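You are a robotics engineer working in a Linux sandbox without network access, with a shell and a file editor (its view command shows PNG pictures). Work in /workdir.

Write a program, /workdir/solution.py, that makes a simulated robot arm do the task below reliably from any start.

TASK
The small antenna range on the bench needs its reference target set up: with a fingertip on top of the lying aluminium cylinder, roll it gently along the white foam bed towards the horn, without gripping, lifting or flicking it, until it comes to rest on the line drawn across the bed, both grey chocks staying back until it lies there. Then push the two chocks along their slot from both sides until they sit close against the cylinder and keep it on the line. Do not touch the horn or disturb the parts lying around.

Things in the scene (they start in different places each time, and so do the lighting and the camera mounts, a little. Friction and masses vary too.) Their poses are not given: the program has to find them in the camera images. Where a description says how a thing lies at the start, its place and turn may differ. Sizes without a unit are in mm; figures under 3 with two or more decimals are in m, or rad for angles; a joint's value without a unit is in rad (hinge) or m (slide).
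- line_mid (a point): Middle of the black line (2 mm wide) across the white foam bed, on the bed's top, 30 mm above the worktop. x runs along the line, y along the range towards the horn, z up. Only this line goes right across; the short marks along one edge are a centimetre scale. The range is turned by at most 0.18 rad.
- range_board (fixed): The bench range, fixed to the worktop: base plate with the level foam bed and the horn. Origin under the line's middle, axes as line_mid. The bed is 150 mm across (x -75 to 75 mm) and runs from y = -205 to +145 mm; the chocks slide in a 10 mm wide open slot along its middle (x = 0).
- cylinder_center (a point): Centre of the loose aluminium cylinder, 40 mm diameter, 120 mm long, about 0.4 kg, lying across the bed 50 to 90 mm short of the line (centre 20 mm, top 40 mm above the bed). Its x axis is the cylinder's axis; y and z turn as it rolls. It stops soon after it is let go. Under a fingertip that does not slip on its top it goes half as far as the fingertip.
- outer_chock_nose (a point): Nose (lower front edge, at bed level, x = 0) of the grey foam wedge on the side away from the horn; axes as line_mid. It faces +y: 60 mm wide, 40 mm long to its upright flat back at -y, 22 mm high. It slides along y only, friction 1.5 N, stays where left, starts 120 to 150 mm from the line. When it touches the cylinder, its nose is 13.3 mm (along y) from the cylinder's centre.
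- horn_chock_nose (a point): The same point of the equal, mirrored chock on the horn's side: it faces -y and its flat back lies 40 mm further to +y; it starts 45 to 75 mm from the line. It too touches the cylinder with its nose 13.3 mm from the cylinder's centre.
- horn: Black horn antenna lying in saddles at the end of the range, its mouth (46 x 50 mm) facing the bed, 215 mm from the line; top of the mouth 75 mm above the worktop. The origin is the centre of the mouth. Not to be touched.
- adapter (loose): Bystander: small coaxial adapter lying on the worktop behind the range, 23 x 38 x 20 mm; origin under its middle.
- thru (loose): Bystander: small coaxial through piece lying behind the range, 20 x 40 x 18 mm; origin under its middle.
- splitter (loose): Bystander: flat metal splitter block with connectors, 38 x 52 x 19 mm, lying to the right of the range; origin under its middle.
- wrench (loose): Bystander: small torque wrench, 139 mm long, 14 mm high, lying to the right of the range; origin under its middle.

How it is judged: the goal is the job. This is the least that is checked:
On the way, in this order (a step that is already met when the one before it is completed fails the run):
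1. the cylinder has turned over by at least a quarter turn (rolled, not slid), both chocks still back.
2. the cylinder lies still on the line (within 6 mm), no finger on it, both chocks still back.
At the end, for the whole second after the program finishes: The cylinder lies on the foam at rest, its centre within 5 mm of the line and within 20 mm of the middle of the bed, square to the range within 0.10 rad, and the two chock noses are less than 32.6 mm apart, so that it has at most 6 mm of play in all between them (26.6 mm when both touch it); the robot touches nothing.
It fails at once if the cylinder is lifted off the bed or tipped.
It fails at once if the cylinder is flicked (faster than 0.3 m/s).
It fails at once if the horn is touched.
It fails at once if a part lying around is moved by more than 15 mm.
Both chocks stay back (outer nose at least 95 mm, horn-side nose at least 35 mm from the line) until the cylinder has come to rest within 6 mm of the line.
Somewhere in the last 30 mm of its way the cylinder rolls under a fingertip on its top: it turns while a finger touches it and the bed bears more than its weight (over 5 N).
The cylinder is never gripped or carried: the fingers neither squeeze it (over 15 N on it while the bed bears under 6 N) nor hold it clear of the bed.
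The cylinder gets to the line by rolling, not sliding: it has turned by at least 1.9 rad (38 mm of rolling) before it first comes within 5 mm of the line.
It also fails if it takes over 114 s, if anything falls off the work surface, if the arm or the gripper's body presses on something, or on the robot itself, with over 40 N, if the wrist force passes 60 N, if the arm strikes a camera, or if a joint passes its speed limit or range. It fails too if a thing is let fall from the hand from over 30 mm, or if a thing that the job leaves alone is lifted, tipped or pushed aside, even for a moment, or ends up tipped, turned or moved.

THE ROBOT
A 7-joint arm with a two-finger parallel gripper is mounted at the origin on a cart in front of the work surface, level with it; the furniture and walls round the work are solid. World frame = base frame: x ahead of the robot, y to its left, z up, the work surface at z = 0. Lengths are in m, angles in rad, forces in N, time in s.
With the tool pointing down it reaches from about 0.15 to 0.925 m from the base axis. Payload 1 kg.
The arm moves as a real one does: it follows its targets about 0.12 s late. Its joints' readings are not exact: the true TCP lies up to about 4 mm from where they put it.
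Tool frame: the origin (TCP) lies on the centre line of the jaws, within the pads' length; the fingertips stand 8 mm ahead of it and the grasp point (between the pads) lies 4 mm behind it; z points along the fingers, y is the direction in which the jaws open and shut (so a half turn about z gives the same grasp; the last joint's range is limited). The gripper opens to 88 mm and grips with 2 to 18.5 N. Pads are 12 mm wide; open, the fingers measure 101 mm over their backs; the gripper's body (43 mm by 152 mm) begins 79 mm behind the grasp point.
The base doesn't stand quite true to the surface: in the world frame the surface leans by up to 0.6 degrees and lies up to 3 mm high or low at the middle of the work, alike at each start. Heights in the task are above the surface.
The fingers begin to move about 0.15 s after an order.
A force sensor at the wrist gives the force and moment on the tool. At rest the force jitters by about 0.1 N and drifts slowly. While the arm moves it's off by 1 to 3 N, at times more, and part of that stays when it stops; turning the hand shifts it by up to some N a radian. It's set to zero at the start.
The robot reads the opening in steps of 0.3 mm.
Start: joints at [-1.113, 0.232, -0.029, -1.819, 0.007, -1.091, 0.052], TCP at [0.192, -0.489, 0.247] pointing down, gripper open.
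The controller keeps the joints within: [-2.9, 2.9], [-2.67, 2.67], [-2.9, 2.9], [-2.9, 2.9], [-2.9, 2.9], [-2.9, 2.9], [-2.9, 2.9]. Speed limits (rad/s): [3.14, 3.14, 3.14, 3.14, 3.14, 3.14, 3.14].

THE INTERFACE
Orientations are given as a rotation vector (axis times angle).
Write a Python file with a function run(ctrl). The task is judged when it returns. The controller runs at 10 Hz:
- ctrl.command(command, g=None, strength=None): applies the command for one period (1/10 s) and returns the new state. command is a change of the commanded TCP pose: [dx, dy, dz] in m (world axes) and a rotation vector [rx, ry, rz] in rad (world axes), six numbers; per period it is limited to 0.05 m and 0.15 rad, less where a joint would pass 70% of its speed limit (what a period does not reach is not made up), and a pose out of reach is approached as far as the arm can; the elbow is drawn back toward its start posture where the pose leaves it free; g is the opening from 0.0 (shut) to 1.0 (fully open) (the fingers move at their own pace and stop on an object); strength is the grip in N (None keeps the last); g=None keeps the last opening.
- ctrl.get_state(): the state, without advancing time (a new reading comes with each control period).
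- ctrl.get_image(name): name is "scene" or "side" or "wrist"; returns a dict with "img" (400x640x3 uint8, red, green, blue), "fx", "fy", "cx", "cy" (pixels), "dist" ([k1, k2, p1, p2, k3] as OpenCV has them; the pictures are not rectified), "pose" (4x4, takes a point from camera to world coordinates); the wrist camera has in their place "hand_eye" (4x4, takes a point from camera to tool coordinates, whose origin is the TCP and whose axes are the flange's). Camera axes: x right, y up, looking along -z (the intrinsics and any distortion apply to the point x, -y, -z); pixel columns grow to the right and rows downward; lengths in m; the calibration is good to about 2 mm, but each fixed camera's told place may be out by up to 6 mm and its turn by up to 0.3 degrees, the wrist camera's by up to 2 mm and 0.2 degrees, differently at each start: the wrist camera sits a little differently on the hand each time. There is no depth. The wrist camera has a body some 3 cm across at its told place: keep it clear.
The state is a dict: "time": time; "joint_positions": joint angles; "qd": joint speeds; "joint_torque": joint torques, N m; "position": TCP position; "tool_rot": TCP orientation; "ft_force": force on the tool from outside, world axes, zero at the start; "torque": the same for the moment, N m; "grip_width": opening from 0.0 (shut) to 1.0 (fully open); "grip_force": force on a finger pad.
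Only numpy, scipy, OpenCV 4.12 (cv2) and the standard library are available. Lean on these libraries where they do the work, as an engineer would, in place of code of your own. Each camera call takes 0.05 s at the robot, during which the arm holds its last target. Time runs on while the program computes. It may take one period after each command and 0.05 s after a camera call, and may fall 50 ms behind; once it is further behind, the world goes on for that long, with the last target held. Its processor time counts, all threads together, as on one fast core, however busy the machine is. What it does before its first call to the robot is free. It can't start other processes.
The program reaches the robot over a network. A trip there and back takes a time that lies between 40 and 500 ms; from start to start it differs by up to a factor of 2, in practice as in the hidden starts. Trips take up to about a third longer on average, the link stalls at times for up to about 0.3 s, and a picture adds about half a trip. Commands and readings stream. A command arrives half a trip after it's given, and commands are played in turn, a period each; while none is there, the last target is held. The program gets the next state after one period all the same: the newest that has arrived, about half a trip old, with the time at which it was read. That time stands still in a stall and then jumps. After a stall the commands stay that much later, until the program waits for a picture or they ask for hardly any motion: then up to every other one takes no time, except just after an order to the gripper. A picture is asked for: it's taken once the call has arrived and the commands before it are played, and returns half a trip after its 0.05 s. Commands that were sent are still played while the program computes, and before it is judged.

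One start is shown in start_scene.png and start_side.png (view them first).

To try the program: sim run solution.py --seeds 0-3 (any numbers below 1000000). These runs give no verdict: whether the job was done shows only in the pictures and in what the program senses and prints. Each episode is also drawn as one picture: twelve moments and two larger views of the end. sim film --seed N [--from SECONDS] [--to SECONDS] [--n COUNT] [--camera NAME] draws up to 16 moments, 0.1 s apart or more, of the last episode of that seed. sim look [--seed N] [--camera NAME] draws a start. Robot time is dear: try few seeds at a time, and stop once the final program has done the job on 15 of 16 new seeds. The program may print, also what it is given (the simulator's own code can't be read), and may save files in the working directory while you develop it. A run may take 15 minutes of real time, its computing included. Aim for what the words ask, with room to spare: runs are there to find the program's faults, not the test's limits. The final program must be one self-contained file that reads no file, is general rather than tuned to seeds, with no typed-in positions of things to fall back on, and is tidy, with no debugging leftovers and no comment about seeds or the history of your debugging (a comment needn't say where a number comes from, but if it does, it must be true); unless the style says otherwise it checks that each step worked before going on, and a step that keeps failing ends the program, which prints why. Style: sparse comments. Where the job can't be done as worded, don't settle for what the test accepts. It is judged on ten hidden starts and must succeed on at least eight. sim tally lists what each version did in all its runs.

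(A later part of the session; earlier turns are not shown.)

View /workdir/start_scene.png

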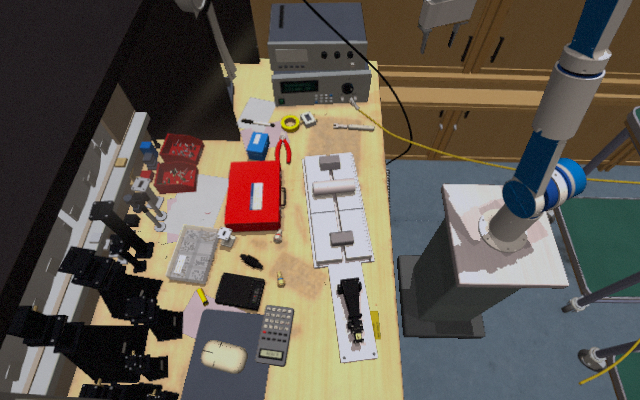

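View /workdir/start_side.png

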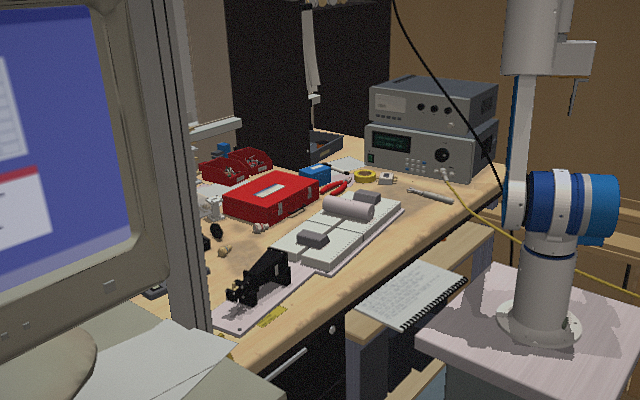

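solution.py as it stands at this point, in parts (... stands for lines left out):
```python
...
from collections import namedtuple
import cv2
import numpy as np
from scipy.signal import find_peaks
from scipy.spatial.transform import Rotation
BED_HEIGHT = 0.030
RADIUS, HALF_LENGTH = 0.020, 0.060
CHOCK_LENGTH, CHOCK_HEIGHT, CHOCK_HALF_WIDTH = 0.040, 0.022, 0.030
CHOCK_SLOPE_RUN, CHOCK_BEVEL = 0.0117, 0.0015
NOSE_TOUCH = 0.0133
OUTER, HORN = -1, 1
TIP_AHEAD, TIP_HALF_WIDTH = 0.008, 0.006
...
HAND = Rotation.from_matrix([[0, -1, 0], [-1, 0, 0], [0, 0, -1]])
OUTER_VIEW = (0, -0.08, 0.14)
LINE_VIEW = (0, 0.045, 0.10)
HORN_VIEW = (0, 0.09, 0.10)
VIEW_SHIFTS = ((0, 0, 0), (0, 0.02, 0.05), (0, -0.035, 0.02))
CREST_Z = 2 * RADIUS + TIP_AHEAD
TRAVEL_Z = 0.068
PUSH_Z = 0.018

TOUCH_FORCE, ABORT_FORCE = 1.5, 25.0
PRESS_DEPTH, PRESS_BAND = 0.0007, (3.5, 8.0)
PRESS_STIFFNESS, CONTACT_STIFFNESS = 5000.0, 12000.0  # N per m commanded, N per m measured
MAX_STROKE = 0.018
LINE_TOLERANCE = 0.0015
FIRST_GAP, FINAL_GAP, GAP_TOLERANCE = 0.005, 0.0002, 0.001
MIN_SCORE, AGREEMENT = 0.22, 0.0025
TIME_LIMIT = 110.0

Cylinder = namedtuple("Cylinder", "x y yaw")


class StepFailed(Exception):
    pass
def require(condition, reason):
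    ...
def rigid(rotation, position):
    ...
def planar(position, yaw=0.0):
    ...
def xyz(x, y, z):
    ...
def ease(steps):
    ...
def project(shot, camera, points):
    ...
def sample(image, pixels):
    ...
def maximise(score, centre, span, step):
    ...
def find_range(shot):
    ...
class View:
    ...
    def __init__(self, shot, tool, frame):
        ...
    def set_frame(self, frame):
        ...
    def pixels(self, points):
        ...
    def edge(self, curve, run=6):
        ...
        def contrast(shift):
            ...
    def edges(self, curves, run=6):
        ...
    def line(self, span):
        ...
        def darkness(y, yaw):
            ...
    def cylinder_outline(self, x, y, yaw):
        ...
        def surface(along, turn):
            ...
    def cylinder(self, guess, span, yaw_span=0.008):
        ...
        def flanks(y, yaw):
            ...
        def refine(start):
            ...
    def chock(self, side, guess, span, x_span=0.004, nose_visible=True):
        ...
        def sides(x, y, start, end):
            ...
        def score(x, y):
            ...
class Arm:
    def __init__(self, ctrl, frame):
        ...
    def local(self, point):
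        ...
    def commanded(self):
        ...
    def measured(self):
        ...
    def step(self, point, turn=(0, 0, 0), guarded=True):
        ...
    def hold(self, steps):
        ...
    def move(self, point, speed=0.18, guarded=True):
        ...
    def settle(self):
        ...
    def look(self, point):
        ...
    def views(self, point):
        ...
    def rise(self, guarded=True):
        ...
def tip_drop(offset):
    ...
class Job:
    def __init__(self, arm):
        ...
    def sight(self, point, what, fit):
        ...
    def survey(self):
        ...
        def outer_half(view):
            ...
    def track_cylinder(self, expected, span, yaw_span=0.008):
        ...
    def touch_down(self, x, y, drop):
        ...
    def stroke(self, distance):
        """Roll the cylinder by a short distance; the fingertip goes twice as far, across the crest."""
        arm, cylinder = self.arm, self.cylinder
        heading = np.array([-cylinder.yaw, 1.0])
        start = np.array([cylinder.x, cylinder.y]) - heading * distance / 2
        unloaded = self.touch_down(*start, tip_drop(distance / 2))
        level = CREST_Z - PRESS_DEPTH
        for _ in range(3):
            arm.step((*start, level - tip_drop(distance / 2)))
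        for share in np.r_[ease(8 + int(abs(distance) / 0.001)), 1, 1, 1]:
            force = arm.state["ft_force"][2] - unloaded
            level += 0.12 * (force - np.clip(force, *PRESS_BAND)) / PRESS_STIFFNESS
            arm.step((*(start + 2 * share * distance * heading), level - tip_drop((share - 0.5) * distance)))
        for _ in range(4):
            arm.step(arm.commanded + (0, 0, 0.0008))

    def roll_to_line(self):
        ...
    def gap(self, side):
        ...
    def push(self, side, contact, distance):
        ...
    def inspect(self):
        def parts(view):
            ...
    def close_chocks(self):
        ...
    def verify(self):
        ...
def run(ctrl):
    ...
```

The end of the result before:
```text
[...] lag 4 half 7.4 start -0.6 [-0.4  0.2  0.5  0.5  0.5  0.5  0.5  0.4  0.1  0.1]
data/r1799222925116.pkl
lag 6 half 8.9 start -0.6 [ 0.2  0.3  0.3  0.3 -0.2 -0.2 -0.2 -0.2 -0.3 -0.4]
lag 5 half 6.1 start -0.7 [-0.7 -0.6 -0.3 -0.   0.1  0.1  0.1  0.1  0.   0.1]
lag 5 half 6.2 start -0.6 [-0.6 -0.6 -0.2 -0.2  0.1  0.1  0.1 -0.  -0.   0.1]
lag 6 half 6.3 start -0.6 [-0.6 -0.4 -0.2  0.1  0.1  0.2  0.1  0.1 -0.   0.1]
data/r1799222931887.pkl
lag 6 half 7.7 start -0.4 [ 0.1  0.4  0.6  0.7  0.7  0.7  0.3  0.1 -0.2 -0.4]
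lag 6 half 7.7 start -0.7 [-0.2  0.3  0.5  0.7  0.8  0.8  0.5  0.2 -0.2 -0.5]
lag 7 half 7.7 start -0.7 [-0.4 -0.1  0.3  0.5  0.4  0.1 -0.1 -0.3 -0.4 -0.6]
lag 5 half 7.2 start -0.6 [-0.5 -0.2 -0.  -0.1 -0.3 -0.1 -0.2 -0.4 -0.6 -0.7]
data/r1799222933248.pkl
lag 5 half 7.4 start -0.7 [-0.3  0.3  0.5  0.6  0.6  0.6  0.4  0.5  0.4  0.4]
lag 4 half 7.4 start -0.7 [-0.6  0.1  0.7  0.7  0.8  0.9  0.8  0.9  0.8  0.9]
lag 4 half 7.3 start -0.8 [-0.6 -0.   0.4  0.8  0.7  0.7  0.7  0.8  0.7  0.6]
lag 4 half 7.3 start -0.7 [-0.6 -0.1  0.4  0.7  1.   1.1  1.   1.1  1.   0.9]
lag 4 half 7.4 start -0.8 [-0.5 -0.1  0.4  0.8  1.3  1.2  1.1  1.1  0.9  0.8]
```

```bash
cd /workdir; python3 - <<'E'
s=open('solution.py').read()
def sub(a,b):
    global s
    assert a in s,a
    s=s.replace(a,b)
sub("PRESS_DEPTH, PRESS_BAND = 0.0007, (3.5, 8.0)","PRESS_DEPTH, PRESS_BAND = 0.0007, (4.0, 7.0)\nSLACK_LIFT, SLACK_TRAVEL = 0.0008, 0.005")
sub('''            arm.step((*(start + 2 * share * distance * heading), level - tip_drop((share - 0.5) * distance)))
''','''            travel = 2 * share * distance
            # The hand arrived moving away from the horn and bears down harder once it reverses.
            lift = np.interp(travel, (0, SLACK_TRAVEL), (0, SLACK_LIFT))
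            arm.step((*(start + travel * heading), level + lift - tip_drop((share - 0.5) * distance)))
''')
open('solution.py','w').write(s)
E
mv data/r* old/; cat solution.py tail.py > dev.py
(cat dev.py; cat <<'E'
_o=Job.stroke; _did=[]
def _ov(self,d):
    if not _did and abs(self.cylinder.y+d)<1e-4: _did.append(1); d+=.004 if self.cylinder.yaw<0 else -.003
    _o(self,d)
Job.stroke=_ov
E
) > dev2.py; sim run dev2.py --seeds 2,5
```

```text
seed 2: ran (80.35 s, 0.06 s of it while the program computed)
  peaks (forces smoothed over 0.04 s; joint_speed as a share of its limit): {'wrist_N': 12.53, 'joint_speed': 0.31}
  printed:
      t=18.8 crest 29.9 F 3 4 6 7 7 7 7 7 7 7 8 8 9 8 8 8 8 8 8 7 7 7 6 6 5 4 3 3
    cylinder rolled from -61.5 to -46.5 mm
      t=27.2 crest 29.8 F 2 3 4 5 6 6 6 6 6 6 6 7 7 9 10 11 10 11 10 10 10 9 8 7 6 5 3 2
    cylinder rolled from -46.5 to -31.1 mm
      t=35.3 crest 29.9 F 2 3 4 5 6 6 6 6 6 6 6 6 7 7 9 9 10 10 10 9 8 8 7 6 6 3
    cylinder rolled from -31.1 to -14.7 mm
      t=45.7 crest 30.0 F 3 4 4 5 6 6 6 6 6 6 6 7 8 8 8 8 9 8 7 6 5 3 2 2
    cylinder rolled from -14.7 to 2.4 mm
      t=52.9 crest 29.9 F 2 3 5 5 6 7 7 7 7 7 8 9 9 10 10 12 11 12 12 12 11 8 5
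    cylinder rolled from 2.4 to 0.6 mm
      t=58.5 push 1 d=35.3 Fmax [0.6 1.8 2.1]
      t=66.3 push -1 d=123.3 Fmax [2.4 2.2 2. ]
    cylinder at 0.6 mm, turned -0.027 rad; gaps 2.7 and 6.6 mm
      t=72.6 push -1 d=2.5 Fmax [0.7 1.8 1.1]
      t=77.0 push 1 d=6.4 Fmax [0.6 1.7 1.7]
    cylinder at 0.6 mm, turned -0.024 rad; gaps 0.5 and -0.1 mm
    done: cylinder 0.6 mm from the line, 1.8 mm of play
    frame [ 0.4709 -0.014   0.0299] scores li0.47 ou0.83 cy0.79 li1.01 cy0.69 cy0.73 cy0.74 cy0.71 cy0.74 cy0.75 cy0.76 ho0.89 ou0.85 ho0.88 cy0.77 ou0.84 ho0.89 cy0.73
seed 5: ran (82.54 s, 0.07 s of it while the program computed)
  peaks (forces smoothed over 0.04 s; joint_speed as a share of its limit): {'wrist_N': 11.03, 'joint_speed': 0.29}
  printed:
      t=17.9 crest 29.6 F 3 4 5 5 6 5 5 6 6 7 8 8 8 9 9 9 9 9 9 8 8 8 7 7 7 6 6 6 6 6 6 4
    cylinder rolled from -73.9 to -59.5 mm
      t=25.5 crest 29.5 F 2 3 4 4 5 6 5 6 6 6 7 8 9 10 10 9 10 10 10 9 9 9 9 8 8 8 8 7 7 7 7 6 3
    cylinder rolled from -59.5 to -44.2 mm
      t=33.0 crest 29.7 F 2 3 4 5 5 5 5 6 6 7 8 9 9 9 9 9 9 9 9 9 8 8 8 7 7 7 6 6 6 6 6 2
    cylinder rolled from -44.2 to -29.5 mm
      t=40.5 crest 29.7 F 3 3 4 5 5 5 6 6 6 7 8 9 10 10 10 10 10 10 9 9 9 9 8 8 7 6 6 5 5 5 5 3
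    cylinder rolled from -29.5 to -14.8 mm
      t=49.4 crest 29.9 F 3 4 5 5 6 6 6 6 6 6 7 8 9 10 11 11 10 10 10 9 9 8 7 7 7 7 6 6 6 2
    cylinder rolled from -14.8 to -3.6 mm
      t=56.2 crest 30.0 F 3 4 5 6 7 7 7 7 7 7 7 8 8 8 8 8 8 8 8 8 8 6 5
    cylinder rolled from -3.6 to -0.6 mm
      t=61.9 push 1 d=45.7 Fmax [0.7 2.1 2. ]
      t=68.9 push -1 d=103.3 Fmax [1.8 2.3 1.8]
    cylinder at -1.1 mm, turned 0.029 rad; gaps 5.2 and 3.7 mm
      t=75.4 push -1 d=5.0 Fmax [0.8 2.  1.5]
      t=79.6 push 1 d=3.5 Fmax [0.7 1.8 1.5]
    cylinder at -0.8 mm, turned 0.029 rad; gaps 0.5 and 0.1 mm
    done: cylinder -0.8 mm from the line, 2.3 mm of play
    frame [0.4825 0.0259 0.03  ] scores li0.50 ou0.88 cy0.76 li0.98 cy0.74 cy0.79 cy0.80 cy0.79 cy0.78 cy0.77 cy0.65 cy0.77 ho0.88 ou0.86 ho0.86 cy0.56 ou0.86 ho0.85 cy0.57
seed 2 drawn, picture: /workdir/pics/film_25_2.png
seed 5 drawn, picture: /workdir/pics/film_25_5.png
2 run
```

```bash
cd /workdir; python3 - <<'E'
s=open('solution.py').read()
def sub(a,b):
    global s
    assert a in s,a
    s=s.replace(a,b)
sub("(4.0, 7.0)\nSLACK_LIFT, SLACK_TRAVEL = 0.0008, 0.005","(4.5, 8.0)\nEASE_OFF, EASE_OFF_TRAVEL = 0.0008, 0.005")
sub("The hand arrived moving away from the horn and bears down harder once it reverses.","The hand bears down harder once it is under way.")
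sub("np.interp(travel, (0, SLACK_TRAVEL), (0, SLACK_LIFT))","np.interp(abs(travel), (0, EASE_OFF_TRAVEL), (0, EASE_OFF))")
sub("TIME_LIMIT = 110.0","TIME_LIMIT = 112.0")
open('solution.py','w').write(s)
E
cat solution.py; python3 -m pyflakes solution.py 2>&1 | head
```

```text
"""Roll the cylinder onto the line with the shut fingertips, then close the chocks on it.

Positions are in the range's frame: origin at the line's middle, y towards the horn, z up.
"""
from collections import namedtuple

import cv2
import numpy as np
from scipy.signal import find_peaks
from scipy.spatial.transform import Rotation

BED_HEIGHT = 0.030
RADIUS, HALF_LENGTH = 0.020, 0.060
CHOCK_LENGTH, CHOCK_HEIGHT, CHOCK_HALF_WIDTH = 0.040, 0.022, 0.030
CHOCK_SLOPE_RUN, CHOCK_BEVEL = 0.0117, 0.0015
NOSE_TOUCH = 0.0133
OUTER, HORN = -1, 1

TIP_AHEAD, TIP_HALF_WIDTH = 0.008, 0.006
# Fingers down, jaws along the cylinder, camera on the side away from the horn.
HAND = Rotation.from_matrix([[0, -1, 0], [-1, 0, 0], [0, 0, -1]])

OUTER_VIEW = (0, -0.08, 0.14)
LINE_VIEW = (0, 0.045, 0.10)
HORN_VIEW = (0, 0.09, 0.10)
VIEW_SHIFTS = ((0, 0, 0), (0, 0.02, 0.05), (0, -0.035, 0.02))
CREST_Z = 2 * RADIUS + TIP_AHEAD
TRAVEL_Z = 0.068
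PUSH_Z = 0.018

TOUCH_FORCE, ABORT_FORCE = 1.5, 25.0
PRESS_DEPTH, PRESS_BAND = 0.0007, (4.5, 8.0)
EASE_OFF, EASE_OFF_TRAVEL = 0.0008, 0.005
PRESS_STIFFNESS, CONTACT_STIFFNESS = 5000.0, 12000.0  # N per m commanded, N per m measured
MAX_STROKE = 0.018
LINE_TOLERANCE = 0.0015
FIRST_GAP, FINAL_GAP, GAP_TOLERANCE = 0.005, 0.0002, 0.001
MIN_SCORE, AGREEMENT = 0.22, 0.0025
TIME_LIMIT = 112.0

Cylinder = namedtuple("Cylinder", "x y yaw")


class StepFailed(Exception):
    pass


def require(condition, reason):
    if not condition:
        raise StepFailed(reason)


def rigid(rotation, position):
    pose = np.eye(4)
    pose[:3, :3], pose[:3, 3] = rotation.as_matrix(), position
    return pose


def planar(position, yaw=0.0):
    return rigid(Rotation.from_euler("z", yaw), position)


def xyz(x, y, z):
    return np.stack(np.broadcast_arrays(x, y, z), -1)


def ease(steps):
    return (1 - np.cos(np.linspace(0, np.pi, steps + 1)[1:])) / 2


def project(shot, camera, points):
    """Pixels of the points; the lenses have radial distortion only."""
    q = (points - camera[:3, 3]) @ camera[:3, :3]
    x, y = -q[..., 0] / q[..., 2], q[..., 1] / q[..., 2]
    r2 = x * x + y * y
    k1, k2, _, _, k3 = shot["dist"]
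    gain = 1 + r2 * (k1 + r2 * (k2 + r2 * k3))
    return np.stack([shot["fx"] * x * gain + shot["cx"], shot["fy"] * y * gain + shot["cy"]], -1)


def sample(image, pixels):
    grid = pixels.reshape(-1, pixels.shape[-2], 2).astype(np.float32)
    values = cv2.remap(image, grid, None, cv2.INTER_LINEAR)
    return values.reshape(pixels.shape[:-1] + image.shape[2:])


def maximise(score, centre, span, step):
    """Coarse, then fine grid search; score takes one column of candidates per parameter."""
    span, step = np.array(span), np.array(step)
    for _ in range(2):
        axes = [np.arange(c - s, c + s + d / 2, d) for c, s, d in zip(centre, span, step)]
        grid = np.stack(np.meshgrid(*axes), -1).reshape(-1, len(axes))
        values = score(*grid.T[..., None])
        centre, span, step = grid[values.argmax()], step, step / 5
    return centre, values.max()


def find_range(shot):
    """Rough pose of the range: its white outline and black horn in a plan view of the bench."""
    cell = 0.003
    y, x = np.meshgrid(np.arange(-0.65, 0.75, cell), np.arange(0.1, 0.95, cell))
    plan = sample(shot["img"], project(shot, shot["pose"], xyz(x, y, BED_HEIGHT))).astype(np.float32)
    white = np.clip(plan.min(-1) - 2 * np.ptp(plan, axis=-1), 0, None)
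    ty, tx = np.meshgrid(np.arange(-0.27, 0.45, cell), np.arange(-0.18, 0.18, cell))
    matches = []
    for yaw in np.linspace(-0.22, 0.22, 23):
        across = abs(tx * np.cos(yaw) + ty * np.sin(yaw))
        along = ty * np.cos(yaw) - tx * np.sin(yaw)
        bed, plate, horn, window = (
            (across < half) & (along > start) & (along < end)
            for half, start, end in ((0.078, -0.205, 0.155), (0.043, 0.15, 0.39), (0.02, 0.2, 0.33), (0.1, -0.23, 0.39)))
        template = (bed | plate) - 2.0 * horn
        template = (template - template[window].mean()) * window
        response = cv2.matchTemplate(white, template.astype(np.float32), cv2.TM_CCORR)
        _, peak, _, (j, i) = cv2.minMaxLoc(response)
        matches.append((peak / abs(template).sum(), x[i, j] - tx[0, 0], y[i, j] - ty[0, 0], yaw))
    score, mid_x, mid_y, yaw = max(matches)
    require(score > 20, "the range is not to be seen in the scene picture")
    return planar((mid_x, mid_y, BED_HEIGHT), yaw)


class View:
    """A wrist picture, in which the known outlines of the parts are fitted to the edges."""

    def __init__(self, shot, tool, frame):
        self.shot, self.camera_in_world = shot, tool @ shot["hand_eye"]
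        self.set_frame(frame)
        log = cv2.GaussianBlur(np.log(shot["img"].astype(np.float32) + 10), None, 0.6)
        self.grey = log.mean(-1)
        # Colour is stressed, since shadows change mostly the brightness.
        colour = log + 0.7 * (log - self.grey[..., None])
        fingers = np.array([(i * a, j * b, z) for a, b, z in ((0.008, 0.008, 0.009), (0.012, 0.013, -0.055))
                            for i in (-1, 1) for j in (-1, 1)])
        outline = cv2.convexHull(project(shot, shot["hand_eye"], fingers).astype(np.int32))
        free = cv2.fillConvexPoly(np.ones(self.grey.shape, np.uint8), outline, 0)[..., None]
        self.du = cv2.Sobel(colour, -1, 1, 0, scale=1 / 8) * free
        self.dv = cv2.Sobel(colour, -1, 0, 1, scale=1 / 8) * free

    def set_frame(self, frame):
        self.camera = np.linalg.inv(frame) @ self.camera_in_world

    def pixels(self, points):
        return project(self.shot, self.camera, points)

    def edge(self, curve, run=6):
        """How much of a curve lies on a sharp edge, 0 to 1; gradients are averaged over runs of points."""
        uv = self.pixels(curve)
        tangent = np.gradient(uv, axis=-2)
        normal = tangent[..., ::-1] * (-1, 1) / np.linalg.norm(tangent, axis=-1, keepdims=True)

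        def contrast(shift):
            at = uv + shift * normal
            across = sample(self.du, at) * normal[..., :1] + sample(self.dv, at) * normal[..., 1:]
            return np.linalg.norm(across.reshape(across.shape[:-2] + (-1, run, 3)).mean(-2), axis=-1)

        peak = np.clip(contrast(0) - (contrast(-2.5) + contrast(2.5)) / 2, 0, None)
        return (peak / (peak + 0.04)).mean(-1)

    def edges(self, curves, run=6):
        return np.prod([self.edge(curve, run) for curve in curves], axis=0) ** (1 / len(curves))

    def line(self, span):
        x = np.r_[np.linspace(-0.058, -0.014, 20), np.linspace(0.014, 0.058, 20)]

        def darkness(y, yaw):
            before, on, after = (sample(self.grey, self.pixels(xyz(x, y + yaw * x + offset, 0.0)))
                                 for offset in (-0.0028, 0, 0.0028))
            return np.clip(np.minimum(before, after) - on, 0, None).mean(-1)

        return maximise(darkness, (0, 0), (span, 0.05), (0.0006, 0.008))

    def cylinder_outline(self, x, y, yaw):
        eye = self.camera[:3, 3]
        dy, dz = eye[1] - y - yaw * (eye[0] - x), eye[2] - RADIUS
        facing, half = np.arctan2(dy, dz), np.arccos(RADIUS / np.hypot(dy, dz))

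        def surface(along, turn):
            angle = facing + turn * half
            out = RADIUS * np.sin(angle)
            return xyz(x + along - yaw * out, y + yaw * along + out, RADIUS * (1 + np.cos(angle)))

        flanks = [surface(np.linspace(-0.9, 0.9, 48) * HALF_LENGTH, k) for k in (-1, 1)]
        ends = [surface(k * HALF_LENGTH, np.linspace(-1, 1, 18)) for k in (-1, 1)]
        return flanks, ends

    def cylinder(self, guess, span, yaw_span=0.008):
        """Shadows and streaks can mimic the flanks, so the ends decide between the best matches."""
        def flanks(y, yaw):
            return self.edges(self.cylinder_outline(guess.x, y, yaw)[0])

        def refine(start):
            (y, yaw), flank_score = maximise(flanks, start, (0.0005, 0.008), (0.0005, 0.008))
            (dx,), end_score = maximise(
                lambda dx: self.edges(self.cylinder_outline(guess.x + dx, y + yaw * dx, yaw)[1], 3),
                (0,), (min(span, 0.018),), (0.0005,))
            return Cylinder(guess.x + dx, y + yaw * dx, yaw), (2 * flank_score + end_score) / 3

        ys = guess.y + np.arange(-span, span, 0.0005)
        yaws = guess.yaw + np.arange(-yaw_span, yaw_span + 0.004, 0.008)
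        table = np.array([flanks(ys[:, None], yaw) for yaw in yaws])
        profile = table.max(0)
        peaks = find_peaks(np.pad(profile, 1, constant_values=-1), distance=4)[0] - 1
        best = peaks[np.argsort(-profile[peaks])[:4]]
        return max((refine((ys[i], yaws[table[:, i].argmax()])) for i in best), key=lambda fit: fit[1])

    def chock(self, side, guess, span, x_span=0.004, nose_visible=True):
        """Position (x, y) of a chock's nose."""
        across = np.linspace(-0.85, 0.85, 30) * CHOCK_HALF_WIDTH
        rim = CHOCK_HEIGHT - CHOCK_BEVEL
        profile = [(CHOCK_LENGTH, rim), (CHOCK_SLOPE_RUN, CHOCK_HEIGHT)] + [(0.0, 0.0)] * nose_visible

        def sides(x, y, start, end):
            along = y + side * (CHOCK_LENGTH + np.linspace(start, end, 6))
            return np.mean([self.edge(xyz(x + k * CHOCK_HALF_WIDTH, along, rim), 3) for k in (-1, 1)], axis=0)

        def score(x, y):
            rows, index = np.unique(y, return_inverse=True)
            crosswise = np.mean([self.edge(xyz(across, rows[:, None] + side * back, z)) for back, z in profile], axis=0)
            corners = sides(x, y, -0.006, -0.0015) - sides(x, y, 0.001, 0.005) / 2
            return 0.6 * crosswise[index.ravel()] + 0.2 * corners + 0.2 * sides(x, y, -0.026, -0.006)

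        return maximise(score, guess, (x_span, span), (0.0005, 0.0004))


class Arm:
    def __init__(self, ctrl, frame):
        self.ctrl, self.frame = ctrl, frame
        self.state = ctrl.get_state()
        self.target = self.state["position"].copy()
        self.rotation = Rotation.from_rotvec(self.state["tool_rot"])

    def local(self, point):
        return (point - self.frame[:3, 3]) @ self.frame[:3, :3]

    @property
    def commanded(self):
        return self.local(self.target)

    @property
    def measured(self):
        return self.local(self.state["position"])

    def step(self, point, turn=(0, 0, 0), guarded=True):
        target = self.frame[:3, :3] @ point + self.frame[:3, 3]
        self.state = self.ctrl.command(np.r_[target - self.target, turn], g=0.0)
        self.target, self.rotation = target, Rotation.from_rotvec(turn) * self.rotation
        if guarded:
            require(np.linalg.norm(self.state["ft_force"]) < ABORT_FORCE, "the hand ran into something")
            require(self.state["time"] < TIME_LIMIT, "time is up")

    def hold(self, steps):
        for _ in range(steps):
            self.step(self.commanded)

    def move(self, point, speed=0.18, guarded=True):
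        start, way = self.commanded, point - self.commanded
        turn = (Rotation.from_matrix(self.frame[:3, :3]) * HAND * self.rotation.inv()).as_rotvec()
        length = np.linalg.norm(way)
        seconds = max(np.pi / 2 * length / speed, 3 * np.sqrt(length), 2.5 * np.linalg.norm(turn), 0.2)
        shares = ease(int(np.ceil(10 * seconds)))
        for share, increment in zip(shares, np.diff(shares, prepend=0)):
            self.step(start + share * way, increment * turn, guarded)

    def settle(self):
        for _ in range(30):
            before = self.state
            self.hold(1)
            position, elapsed = self.state["position"], self.state["time"] - before["time"]
            slow = np.linalg.norm(position - before["position"]) < 0.003 * elapsed
            if slow and np.linalg.norm(position - self.target) < 0.003:
                return
        raise StepFailed("the arm does not come to rest at its target")

    def look(self, point):
        self.move(point)
        self.hold(2)
        self.settle()
        shot = self.ctrl.get_image("wrist")
        self.hold(1)
        return View(shot, rigid(Rotation.from_rotvec(self.state["tool_rot"]), self.state["position"]), self.frame)

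    def views(self, point):
        """Pictures from the point and then from others near it, where the hand's shadow falls differently."""
        return (self.look(np.add(point, shift)) for shift in VIEW_SHIFTS)

    def rise(self, guarded=True):
        x, y, z = self.commanded
        self.move((x, y, max(z, TRAVEL_Z)), guarded=guarded)


def tip_drop(offset):
    """How far the fingertip sits below the cylinder's crest when it is off centre."""
    return max(abs(offset) - TIP_HALF_WIDTH, 0) ** 2 / (2 * RADIUS)


class Job:
    def __init__(self, arm):
        self.arm = arm
        self.cylinder = None
        self.noses = {}
        self.height_known = False

    def sight(self, point, what, fit):
        """Values from the first view in which every one of fit(view)'s (value, score) pairs is convincing."""
        for view in self.arm.views(point):
            values, scores = zip(*fit(view))
            if min(scores) > MIN_SCORE:
                return values
        raise StepFailed(f"cannot make out {what}")

    def survey(self):
        """Refine the range's frame with the wrist camera; find the cylinder and the outer chock."""
        arm = self.arm

        def outer_half(view):
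            (y, yaw), line_score = view.line(0.025)
            frame = arm.frame @ planar((0, y, 0), yaw)
            view.set_frame(frame)
            (x, nose), chock_score = view.chock(OUTER, (0, -0.135), 0.022, x_span=0.018)
            frame = frame @ planar((x, 0, 0))
            view.set_frame(frame)
            return (frame, line_score), (nose, chock_score), view.cylinder(Cylinder(0, -0.07, 0), 0.028, 0.096)

        arm.move(OUTER_VIEW, speed=0.3)
        arm.frame, nose, cylinder = self.sight(OUTER_VIEW, "the line, the outer chock and the cylinder", outer_half)
        (y, yaw), = self.sight(LINE_VIEW, "the line", lambda view: [view.line(0.008)])
        arm.frame = arm.frame @ planar((0, y, 0), yaw)
        self.noses[OUTER] = nose - y
        self.track_cylinder(Cylinder(cylinder.x, cylinder.y - y, cylinder.yaw - yaw), 0.015, 0.032)

    def track_cylinder(self, expected, span, yaw_span=0.008):
        """Look until a sighting confirms the expectation or an earlier sighting."""
        sightings = [(expected, 0.0)]
        for view in self.arm.views(np.add(LINE_VIEW, (0, expected.y, 0))):
            cylinder, score = view.cylinder(expected, span, yaw_span)
            if score < MIN_SCORE:
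                continue
            sightings.append((cylinder, score))
            agreeing = [other for other in sightings if abs(other[0].y - cylinder.y) < AGREEMENT]
            if len(agreeing) > 1:
                self.cylinder = max(agreeing, key=lambda sighting: sighting[1])[0]
                return
        raise StepFailed("cannot locate the cylinder")

    def touch_down(self, x, y, drop):
        """Lower the fingertip onto the cylinder and set the frame's height by it; returns the unloaded force."""
        arm = self.arm
        expected = CREST_Z - drop
        z = expected + (0.002 if self.height_known else 0.007)
        arm.move((x, y, z))
        arm.settle()
        unloaded, sag = arm.state["ft_force"][2], arm.measured[2] - z
        while (force := arm.state["ft_force"][2] - unloaded) < TOUCH_FORCE:
            # The force arrives late, so creep where contact is due.
            z -= 0.0001 if self.height_known and z < expected else 0.00025
            require(z > expected - 0.008, "the fingertip does not meet the cylinder")
            arm.step((x, y, z))
        contact = arm.measured[2] - sag + force / CONTACT_STIFFNESS
        arm.frame = arm.frame @ planar((0, 0, contact - expected))
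        self.height_known = True
        return unloaded

    def stroke(self, distance):
        """Roll the cylinder by a short distance; the fingertip goes twice as far, across the crest."""
        arm, cylinder = self.arm, self.cylinder
        heading = np.array([-cylinder.yaw, 1.0])
        start = np.array([cylinder.x, cylinder.y]) - heading * distance / 2
        unloaded = self.touch_down(*start, tip_drop(distance / 2))
        level = CREST_Z - PRESS_DEPTH
        for _ in range(3):
            arm.step((*start, level - tip_drop(distance / 2)))
        for share in np.r_[ease(8 + int(abs(distance) / 0.001)), 1, 1, 1]:
            force = arm.state["ft_force"][2] - unloaded
            level += 0.12 * (force - np.clip(force, *PRESS_BAND)) / PRESS_STIFFNESS
            travel = 2 * share * distance
            # The hand bears down harder once it is under way.
            lift = np.interp(abs(travel), (0, EASE_OFF_TRAVEL), (0, EASE_OFF))
            arm.step((*(start + travel * heading), level + lift - tip_drop((share - 0.5) * distance)))
        for _ in range(4):
            arm.step(arm.commanded + (0, 0, 0.0008))

    def roll_to_line(self):
        poor_strokes = 0
        while abs(self.cylinder.y) > LINE_TOLERANCE:
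            before = self.cylinder.y
            distance = -before / np.ceil(abs(before) / MAX_STROKE)
            self.stroke(distance)
            self.track_cylinder(self.cylinder._replace(y=before + distance), abs(distance) + 0.005)
            print(f"cylinder rolled from {1000 * before:.1f} to {1000 * self.cylinder.y:.1f} mm")
            poor_strokes += abs(self.cylinder.y) > abs(before) - abs(distance) / 3
            require(poor_strokes < 3, "the cylinder does not follow the fingertip")

    def gap(self, side):
        """How far the chock can go before its nearer corner meets the cylinder."""
        cylinder = self.cylinder
        axis = cylinder.y - cylinder.yaw * cylinder.x
        return side * (self.noses[side] - axis) - NOSE_TOUCH - CHOCK_HALF_WIDTH * abs(cylinder.yaw)

    def push(self, side, contact, distance):
        """Push a chock inwards from TCP position y = contact; returns where the push ended."""
        arm = self.arm
        behind, end = contact + side * 0.008, contact - side * distance
        arm.move((0, behind, TRAVEL_Z))
        arm.move((0, behind, PUSH_Z))
        arm.move((0, end, PUSH_Z), speed=0.06 if distance > 0.015 else 0.02)
        arm.hold(2)
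        arm.move((0, end + side * 0.005, PUSH_Z))
        arm.rise()
        self.noses[side] -= side * distance
        return end

    def inspect(self):
        def parts(view):
            chocks = [view.chock(side, (0, self.noses[side]), 0.005, nose_visible=False) for side in (OUTER, HORN)]
            return view.cylinder(self.cylinder, 0.004), *chocks

        self.cylinder, outer, horn = self.sight(LINE_VIEW, "the cylinder between the chocks", parts)
        self.noses = {OUTER: outer[1], HORN: horn[1]}
        print(f"cylinder at {1000 * self.cylinder.y:.1f} mm, turned {self.cylinder.yaw:.3f} rad; "
              f"gaps {1000 * self.gap(OUTER):.1f} and {1000 * self.gap(HORN):.1f} mm")

    def close_chocks(self):
        horn, = self.sight(HORN_VIEW, "the horn-side chock", lambda view: [view.chock(HORN, (0, 0.06), 0.02)])
        self.noses[HORN] = horn[1]
        # The first pushes stop short; the gaps they leave calibrate the finger against the camera.
        contacts = {}
        for side in (HORN, OUTER):
            back = self.noses[side] + side * (CHOCK_LENGTH + TIP_HALF_WIDTH)
            contacts[side] = self.push(side, back, self.gap(side) - FIRST_GAP)
        self.inspect()
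        for _ in range(3):
            loose = [side for side in (OUTER, HORN) if self.gap(side) > GAP_TOLERANCE]
            if not loose:
                break
            for side in loose:
                contacts[side] = self.push(side, contacts[side], self.gap(side) - FINAL_GAP)
            self.inspect()

    def verify(self):
        play = self.noses[HORN] - self.noses[OUTER] - 2 * NOSE_TOUCH
        require(play < 0.005, "the chocks do not close on the cylinder")
        require(abs(self.cylinder.y) < 0.004, "the cylinder has left the line")
        require(abs(self.cylinder.x) < 0.018 and abs(self.cylinder.yaw) < 0.09, "the cylinder lies askew or off centre")
        print(f"done: cylinder {1000 * self.cylinder.y:.1f} mm from the line, {1000 * play:.1f} mm of play")


def run(ctrl):
    arm = None
    try:
        arm = Arm(ctrl, find_range(ctrl.get_image("scene")))
        job = Job(arm)
        job.survey()
        job.roll_to_line()
        job.close_chocks()
        job.verify()
    except StepFailed as failure:
        print(f"stopped: {failure}")
        if arm is not None:
            arm.rise(guarded=False)
```

```bash
cd /workdir; sim run solution.py --seeds 100-103; sim run solution.py --seeds 104-107
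```

```text
seed 100: ran (68.72 s, 0.07 s of it while the program computed)
  peaks (forces smoothed over 0.04 s; joint_speed as a share of its limit): {'wrist_N': 8.97, 'joint_speed': 0.31}
  printed:
    cylinder rolled from -70.4 to -52.1 mm
    cylinder rolled from -52.1 to -34.5 mm
    cylinder rolled from -34.5 to -17.4 mm
    cylinder rolled from -17.4 to -0.1 mm
    cylinder at -0.2 mm, turned -0.025 rad; gaps 3.5 and 6.4 mm
    cylinder at -0.1 mm, turned -0.024 rad; gaps 0.5 and 0.0 mm
    done: cylinder -0.1 mm from the line, 2.0 mm of play
seed 101: ran (70.13 s, 0.07 s of it while the program computed)
  peaks (forces smoothed over 0.04 s; joint_speed as a share of its limit): {'wrist_N': 8.74, 'joint_speed': 0.27}
  printed:
    cylinder rolled from -58.6 to -43.5 mm
    cylinder rolled from -43.5 to -29.0 mm
    cylinder rolled from -29.0 to -14.5 mm
    cylinder rolled from -14.5 to -0.1 mm
    cylinder at -1.2 mm, turned 0.002 rad; gaps 2.3 and 7.3 mm
    cylinder at -1.1 mm, turned 0.005 rad; gaps 0.6 and -0.2 mm
    done: cylinder -1.1 mm from the line, 0.8 mm of play
seed 102: ran (72.18 s, 0.07 s of it while the program computed)
  peaks (forces smoothed over 0.04 s; joint_speed as a share of its limit): {'wrist_N': 10.06, 'joint_speed': 0.28}
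  printed:
    cylinder rolled from -66.8 to -49.0 mm
    cylinder rolled from -49.0 to -32.2 mm
    cylinder rolled from -32.2 to -16.5 mm
    cylinder rolled from -16.5 to 0.5 mm
    cylinder at 0.2 mm, turned 0.024 rad; gaps 5.2 and 4.0 mm
    cylinder at 0.1 mm, turned 0.023 rad; gaps -0.1 and 1.0 mm
    cylinder at 0.0 mm, turned 0.024 rad; gaps 0.1 and 0.7 mm
    done: cylinder 0.0 mm from the line, 2.2 mm of play
seed 103: ran (80.62 s, 0.06 s of it while the program computed)
  peaks (forces smoothed over 0.04 s; joint_speed as a share of its limit): {'wrist_N': 9.2, 'joint_speed': 0.26}
  printed:
    cylinder rolled from -86.7 to -69.1 mm
    cylinder rolled from -69.1 to -51.4 mm
    cylinder rolled from -51.4 to -34.4 mm
    cylinder rolled from -34.4 to -16.8 mm
    cylinder rolled from -16.8 to -0.3 mm
    cylinder at 0.1 mm, turned 0.015 rad; gaps 4.0 and 5.2 mm
    cylinder at 0.2 mm, turned 0.016 rad; gaps 0.2 and 0.0 mm
    done: cylinder 0.2 mm from the line, 1.2 mm of play
seed 100 drawn, picture: /workdir/pics/film_29_100.png
seed 101 drawn, picture: /workdir/pics/film_29_101.png
seed 102 drawn, picture: /workdir/pics/film_29_102.png
seed 103 drawn, picture: /workdir/pics/film_29_103.png
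4 run
seed 104: ran (69.23 s, 0.07 s of it while the program computed)
  peaks (forces smoothed over 0.04 s; joint_speed as a share of its limit): {'wrist_N': 7.87, 'joint_speed': 0.31}
  printed:
    cylinder rolled from -60.4 to -45.0 mm
    cylinder rolled from -45.0 to -29.4 mm
    cylinder rolled from -29.4 to -14.6 mm
    cylinder rolled from -14.6 to 0.3 mm
    cylinder at -0.2 mm, turned -0.006 rad; gaps 3.0 and 6.3 mm
    cylinder at -0.1 mm, turned -0.004 rad; gaps 0.6 and 0.1 mm
    done: cylinder -0.1 mm from the line, 0.9 mm of play
seed 105: ran (74.99 s, 0.07 s of it while the program computed)
  peaks (forces smoothed over 0.04 s; joint_speed as a share of its limit): {'wrist_N': 10.83, 'joint_speed': 0.28}
  printed:
    cylinder rolled from -82.4 to -66.2 mm
    cylinder rolled from -66.2 to -49.4 mm
    cylinder rolled from -49.4 to -32.8 mm
    cylinder rolled from -32.8 to -16.3 mm
    cylinder rolled from -16.3 to 0.1 mm
    cylinder at -0.1 mm, turned -0.001 rad; gaps 4.8 and 5.4 mm
    cylinder at 0.2 mm, turned 0.000 rad; gaps 0.7 and -0.5 mm
    done: cylinder 0.2 mm from the line, 0.2 mm of play
seed 106: ran (77.55 s, 0.07 s of it while the program computed)
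  peaks (forces smoothed over 0.04 s; joint_speed as a share of its limit): {'wrist_N': 10.71, 'joint_speed': 0.25}
  printed:
    cylinder rolled from -77.5 to -61.7 mm
    cylinder rolled from -61.7 to -46.4 mm
    cylinder rolled from -46.4 to -30.9 mm
    cylinder rolled from -30.9 to -16.2 mm
    cylinder rolled from -16.2 to 0.6 mm
    cylinder at 0.2 mm, turned 0.024 rad; gaps 4.3 and 5.5 mm
    cylinder at 0.3 mm, turned 0.023 rad; gaps 0.3 and -0.0 mm
    done: cylinder 0.3 mm from the line, 1.6 mm of play
seed 107: ran (76.26 s, 0.07 s of it while the program computed)
  peaks (forces smoothed over 0.04 s; joint_speed as a share of its limit): {'wrist_N': 9.5, 'joint_speed': 0.26}
  printed:
    cylinder rolled from -82.7 to -65.1 mm
    cylinder rolled from -65.1 to -48.5 mm
    cylinder rolled from -48.5 to -32.0 mm
    cylinder rolled from -32.0 to -15.7 mm
    cylinder rolled from -15.7 to -0.1 mm
    cylinder at -0.4 mm, turned -0.006 rad; gaps 4.1 and 4.7 mm
    cylinder at -0.1 mm, turned -0.006 rad; gaps 0.6 and 0.0 mm
    done: cylinder -0.1 mm from the line, 1.0 mm of play
seed 104 drawn, picture: /workdir/pics/film_33_104.png
seed 105 drawn, picture: /workdir/pics/film_33_105.png
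seed 106 drawn, picture: /workdir/pics/film_33_106.png
seed 107 drawn, picture: /workdir/pics/film_33_107.png
4 run
```

```bash
cd /workdir; sim run solution.py --seeds 108-111; sim run solution.py --seeds 112-115; python3 -c "
import cv2,glob,numpy as np
o=[]
for s in range(100,116):
    im=cv2.imread(glob.glob('pics/film_*_%d.png'%s)[-1])[725:985,170:480]; im=cv2.resize(im,None,fx=1.5,fy=1.5,interpolation=cv2.INTER_CUBIC)
    cv2.putText(im,str(s),(5,20),0,.7,(0,0,255),2); o.append(im)
cv2.imwrite('pics/ends.png',np.vstack([np.hstack(o[i:i+4]) for i in range(0,16,4)]))"; sim tally | tail -8
```

View /workdir/pics/ends.png

```text
seed 108: ran (78.02 s, 0.07 s of it while the program computed)
  peaks (forces smoothed over 0.04 s; joint_speed as a share of its limit): {'wrist_N': 8.82, 'joint_speed': 0.29}
  printed:
    cylinder rolled from -87.4 to -69.8 mm
    cylinder rolled from -69.8 to -52.0 mm
    cylinder rolled from -52.0 to -34.8 mm
    cylinder rolled from -34.8 to -17.2 mm
    cylinder rolled from -17.2 to -0.1 mm
    cylinder at 0.0 mm, turned 0.023 rad; gaps 3.5 and 5.7 mm
    cylinder at 0.2 mm, turned 0.024 rad; gaps 0.2 and 0.0 mm
    done: cylinder 0.2 mm from the line, 1.7 mm of play
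seed 109: ran (76.2 s, 0.07 s of it while the program computed)
  peaks (forces smoothed over 0.04 s; joint_speed as a share of its limit): {'wrist_N': 12.37, 'joint_speed': 0.29}
  printed:
    cylinder rolled from -83.6 to -67.1 mm
    cylinder rolled from -67.1 to -49.7 mm
    cylinder rolled from -49.7 to -32.9 mm
    cylinder rolled from -32.9 to -15.9 mm
    cylinder rolled from -15.9 to -0.1 mm
    cylinder at 0.3 mm, turned -0.003 rad; gaps 6.3 and 4.9 mm
    cylinder at 0.4 mm, turned -0.001 rad; gaps 0.2 and 0.0 mm
    done: cylinder 0.4 mm from the line, 0.3 mm of play
seed 110: ran (73.36 s, 0.09 s of it while the program computed)
  peaks (forces smoothed over 0.04 s; joint_speed as a share of its limit): {'wrist_N': 8.83, 'joint_speed': 0.29}
  printed:
    cylinder rolled from -55.4 to -41.7 mm
    cylinder rolled from -41.7 to -27.1 mm
    cylinder rolled from -27.1 to -14.1 mm
    cylinder rolled from -14.1 to -0.5 mm
    cylinder at 0.0 mm, turned 0.013 rad; gaps 2.5 and 5.6 mm
    cylinder at 0.1 mm, turned 0.016 rad; gaps 1.5 and -0.2 mm
    cylinder at 0.0 mm, turned 0.016 rad; gaps 0.3 and -0.2 mm
    done: cylinder 0.0 mm from the line, 1.1 mm of play
seed 111: ran (80.98 s, 0.07 s of it while the program computed)
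  peaks (forces smoothed over 0.04 s; joint_speed as a share of its limit): {'wrist_N': 11.1, 'joint_speed': 0.28}
  printed:
    cylinder rolled from -86.5 to -69.4 mm
    cylinder rolled from -69.4 to -52.2 mm
    cylinder rolled from -52.2 to -34.9 mm
    cylinder rolled from -34.9 to -17.3 mm
    cylinder rolled from -17.3 to 0.5 mm
    cylinder at 1.1 mm, turned 0.026 rad; gaps 4.4 and 5.0 mm
    cylinder at 1.1 mm, turned 0.024 rad; gaps 0.4 and 0.1 mm
    done: cylinder 1.1 mm from the line, 1.9 mm of play
seed 108 drawn, picture: /workdir/pics/film_37_108.png
seed 109 drawn, picture: /workdir/pics/film_37_109.png
seed 110 drawn, picture: /workdir/pics/film_37_110.png
seed 111 drawn, picture: /workdir/pics/film_37_111.png
4 run
seed 112: ran (68.01 s, 0.07 s of it while the program computed)
  peaks (forces smoothed over 0.04 s; joint_speed as a share of its limit): {'wrist_N': 10.89, 'joint_speed': 0.32}
  printed:
    cylinder rolled from -70.7 to -53.3 mm
    cylinder rolled from -53.3 to -34.4 mm
    cylinder rolled from -34.4 to -17.1 mm
    cylinder rolled from -17.1 to 0.1 mm
    cylinder at -0.1 mm, turned -0.012 rad; gaps 4.8 and 5.1 mm
    cylinder at -0.2 mm, turned -0.014 rad; gaps 0.0 and 0.1 mm
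    done: cylinder -0.2 mm from the line, 0.9 mm of play
seed 113: ran (60.43 s, 0.07 s of it while the program computed)
  peaks (forces smoothed over 0.04 s; joint_speed as a share of its limit): {'wrist_N': 10.97, 'joint_speed': 0.26}
  printed:
    cylinder rolled from -50.6 to -32.6 mm
    cylinder rolled from -32.6 to -16.1 mm
    cylinder rolled from -16.1 to 0.0 mm
    cylinder at -0.6 mm, turned -0.019 rad; gaps 5.7 and 3.9 mm
    cylinder at -0.1 mm, turned -0.025 rad; gaps 0.5 and -0.2 mm
    done: cylinder -0.1 mm from the line, 1.8 mm of play
seed 114: ran (77.38 s, 0.07 s of it while the program computed)
  peaks (forces smoothed over 0.04 s; joint_speed as a share of its limit): {'wrist_N': 10.29, 'joint_speed': 0.27}
  printed:
    cylinder rolled from -76.4 to -62.0 mm
    cylinder rolled from -62.0 to -45.9 mm
    cylinder rolled from -45.9 to -30.4 mm
    cylinder rolled from -30.4 to -15.2 mm
    cylinder rolled from -15.2 to 0.1 mm
    cylinder at -0.2 mm, turned -0.011 rad; gaps 3.9 and 5.6 mm
    cylinder at 0.1 mm, turned -0.012 rad; gaps 0.5 and 0.1 mm
    done: cylinder 0.1 mm from the line, 1.4 mm of play
seed 115: ran (77.01 s, 0.06 s of it while the program computed)
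  peaks (forces smoothed over 0.04 s; joint_speed as a share of its limit): {'wrist_N': 10.49, 'joint_speed': 0.26}
  printed:
    cylinder rolled from -85.9 to -67.9 mm
    cylinder rolled from -67.9 to -50.8 mm
    cylinder rolled from -50.8 to -33.4 mm
    cylinder rolled from -33.4 to -16.6 mm
    cylinder rolled from -16.6 to -0.1 mm
    cylinder at -0.2 mm, turned -0.011 rad; gaps 5.0 and 3.3 mm
    cylinder at -0.1 mm, turned -0.006 rad; gaps 0.5 and 0.5 mm
    done: cylinder -0.1 mm from the line, 1.4 mm of play
seed 112 drawn, picture: /workdir/pics/film_41_112.png
seed 113 drawn, picture: /workdir/pics/film_41_113.png
seed 114 drawn, picture: /workdir/pics/film_41_114.png
seed 115 drawn, picture: /workdir/pics/film_41_115.png
4 run
version 3, probe3.py: 1 runs, on seeds 4; peak wrist force 14 N, highest fall 0 mm, largest shift of a thing to be left alone 0 mm
version 4, dev.py: 2 runs, on seeds 0-1; peak wrist force 0 N, highest fall 0 mm, largest shift of a thing to be left alone 0 mm
version 5, dev.py: 2 runs, on seeds 0-1; peak wrist force 0 N, highest fall 0 mm, largest shift of a thing to be left alone 0 mm
version 6, dev.py: 2 runs, on seeds 0-1; peak wrist force 15 N, highest fall 0 mm, largest shift of a thing to be left alone 0 mm
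version 7, dev.py: 4 runs, on seeds 0,2-4; peak wrist force 11 N, highest fall 0 mm, largest shift of a thing to be left alone 0 mm
version 8, dev.py: 4 runs, on seeds 0,2-3,5; peak wrist force 16 N, highest fall 0 mm, largest shift of a thing to be left alone 0 mm
version 9, dev2.py: 2 runs, on seeds 2,5; peak wrist force 12 N, highest fall 0 mm, largest shift of a thing to be left alone 0 mm
version 10, solution.py as it stands: 16 runs, on seeds 100-115; peak wrist force 12 N, highest fall 0 mm, largest shift of a thing to be left alone 0 mm
```

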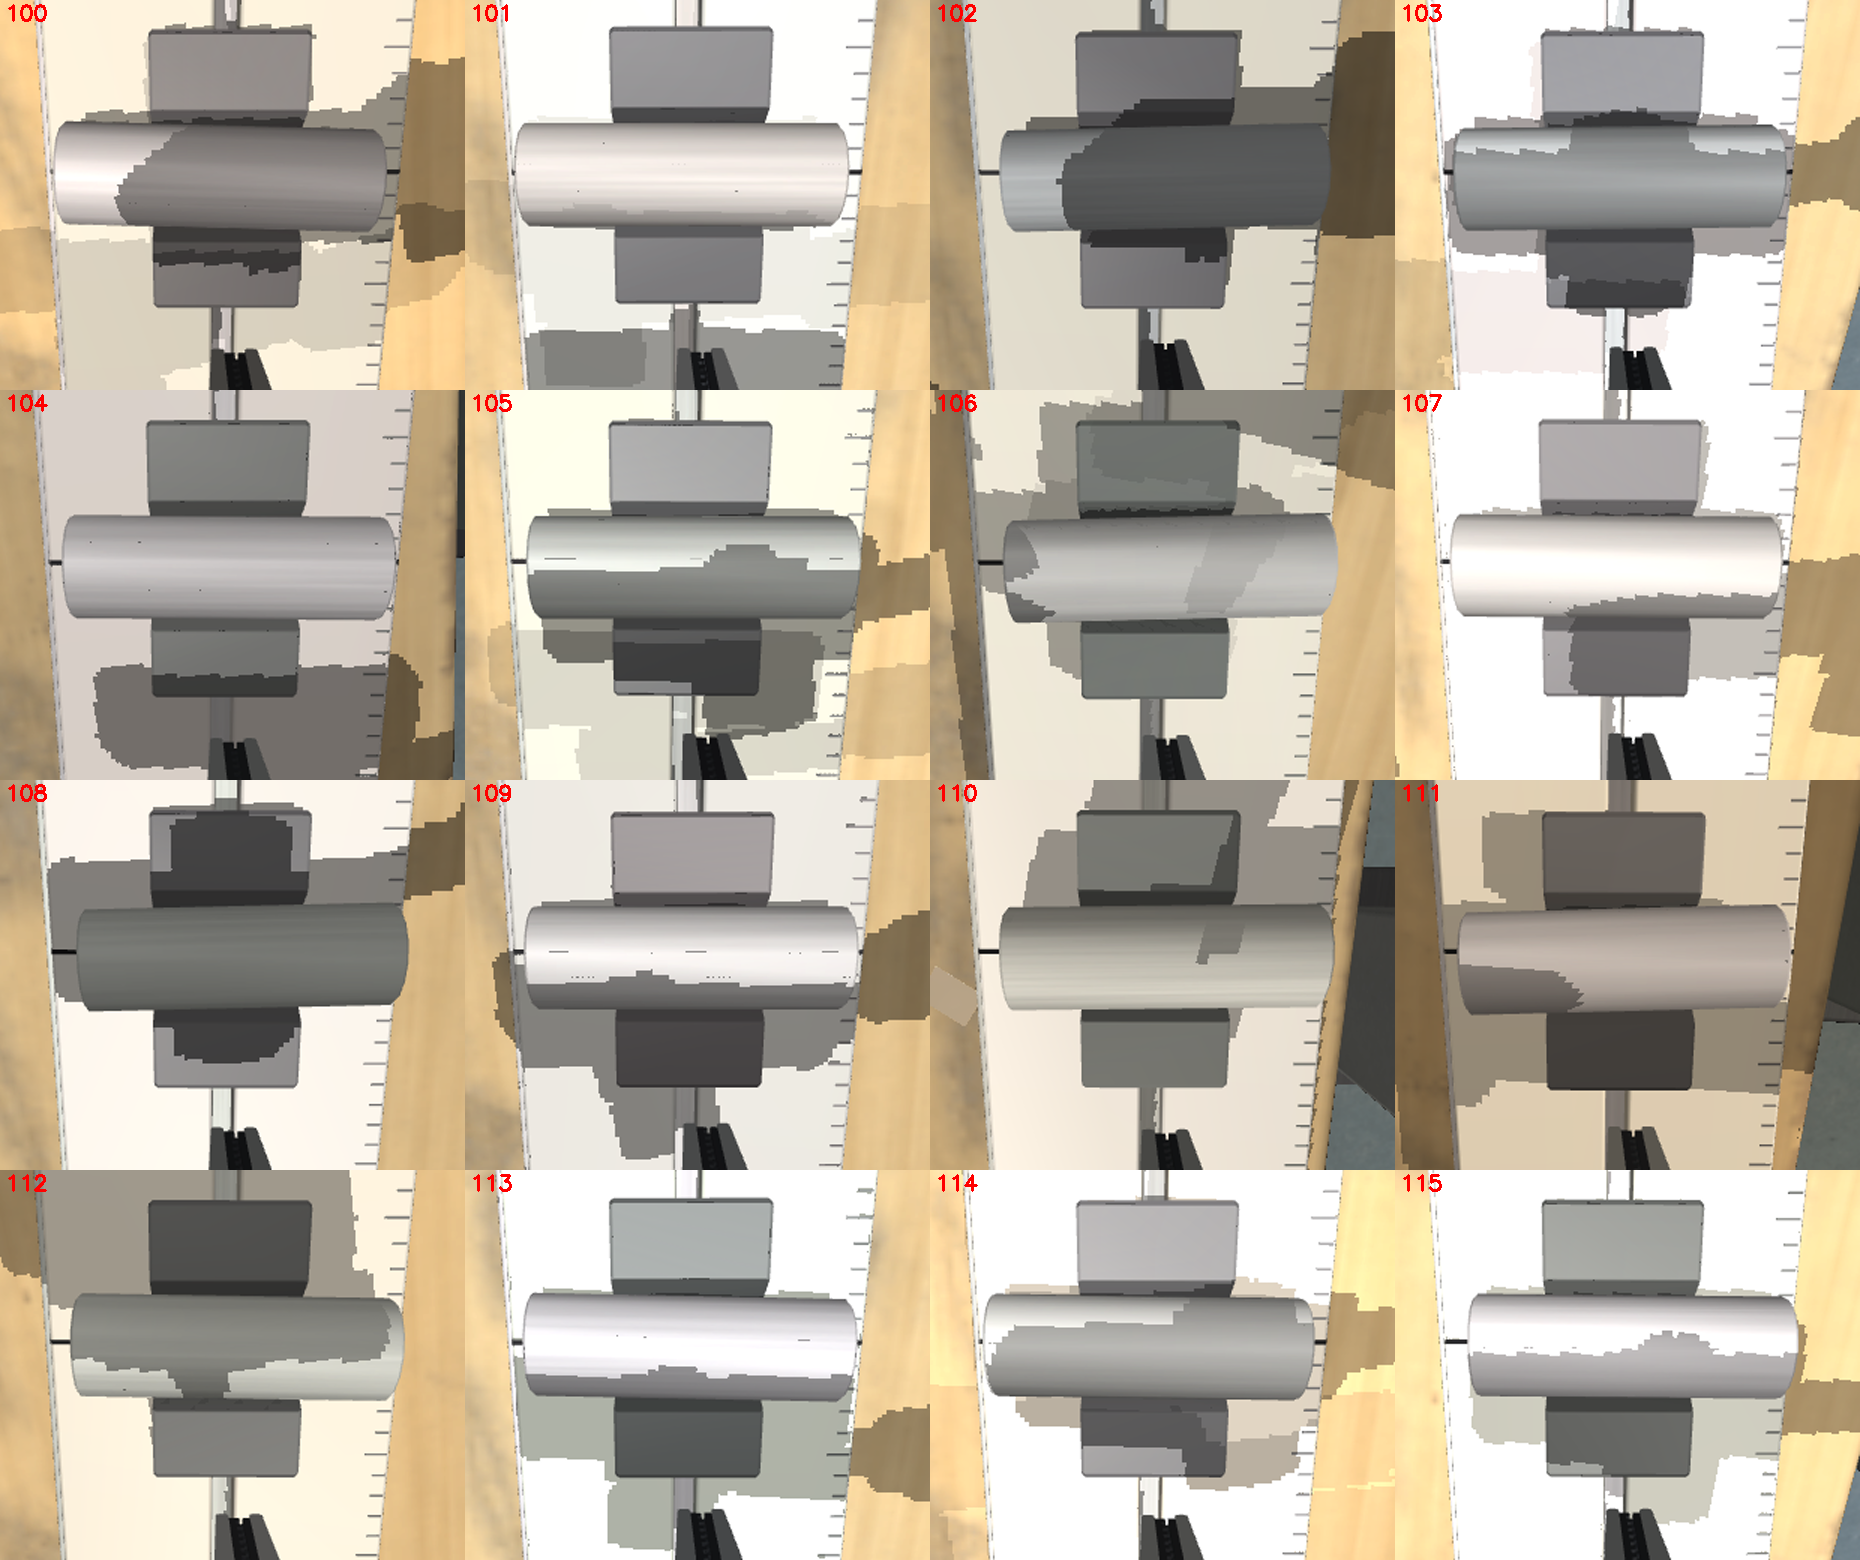

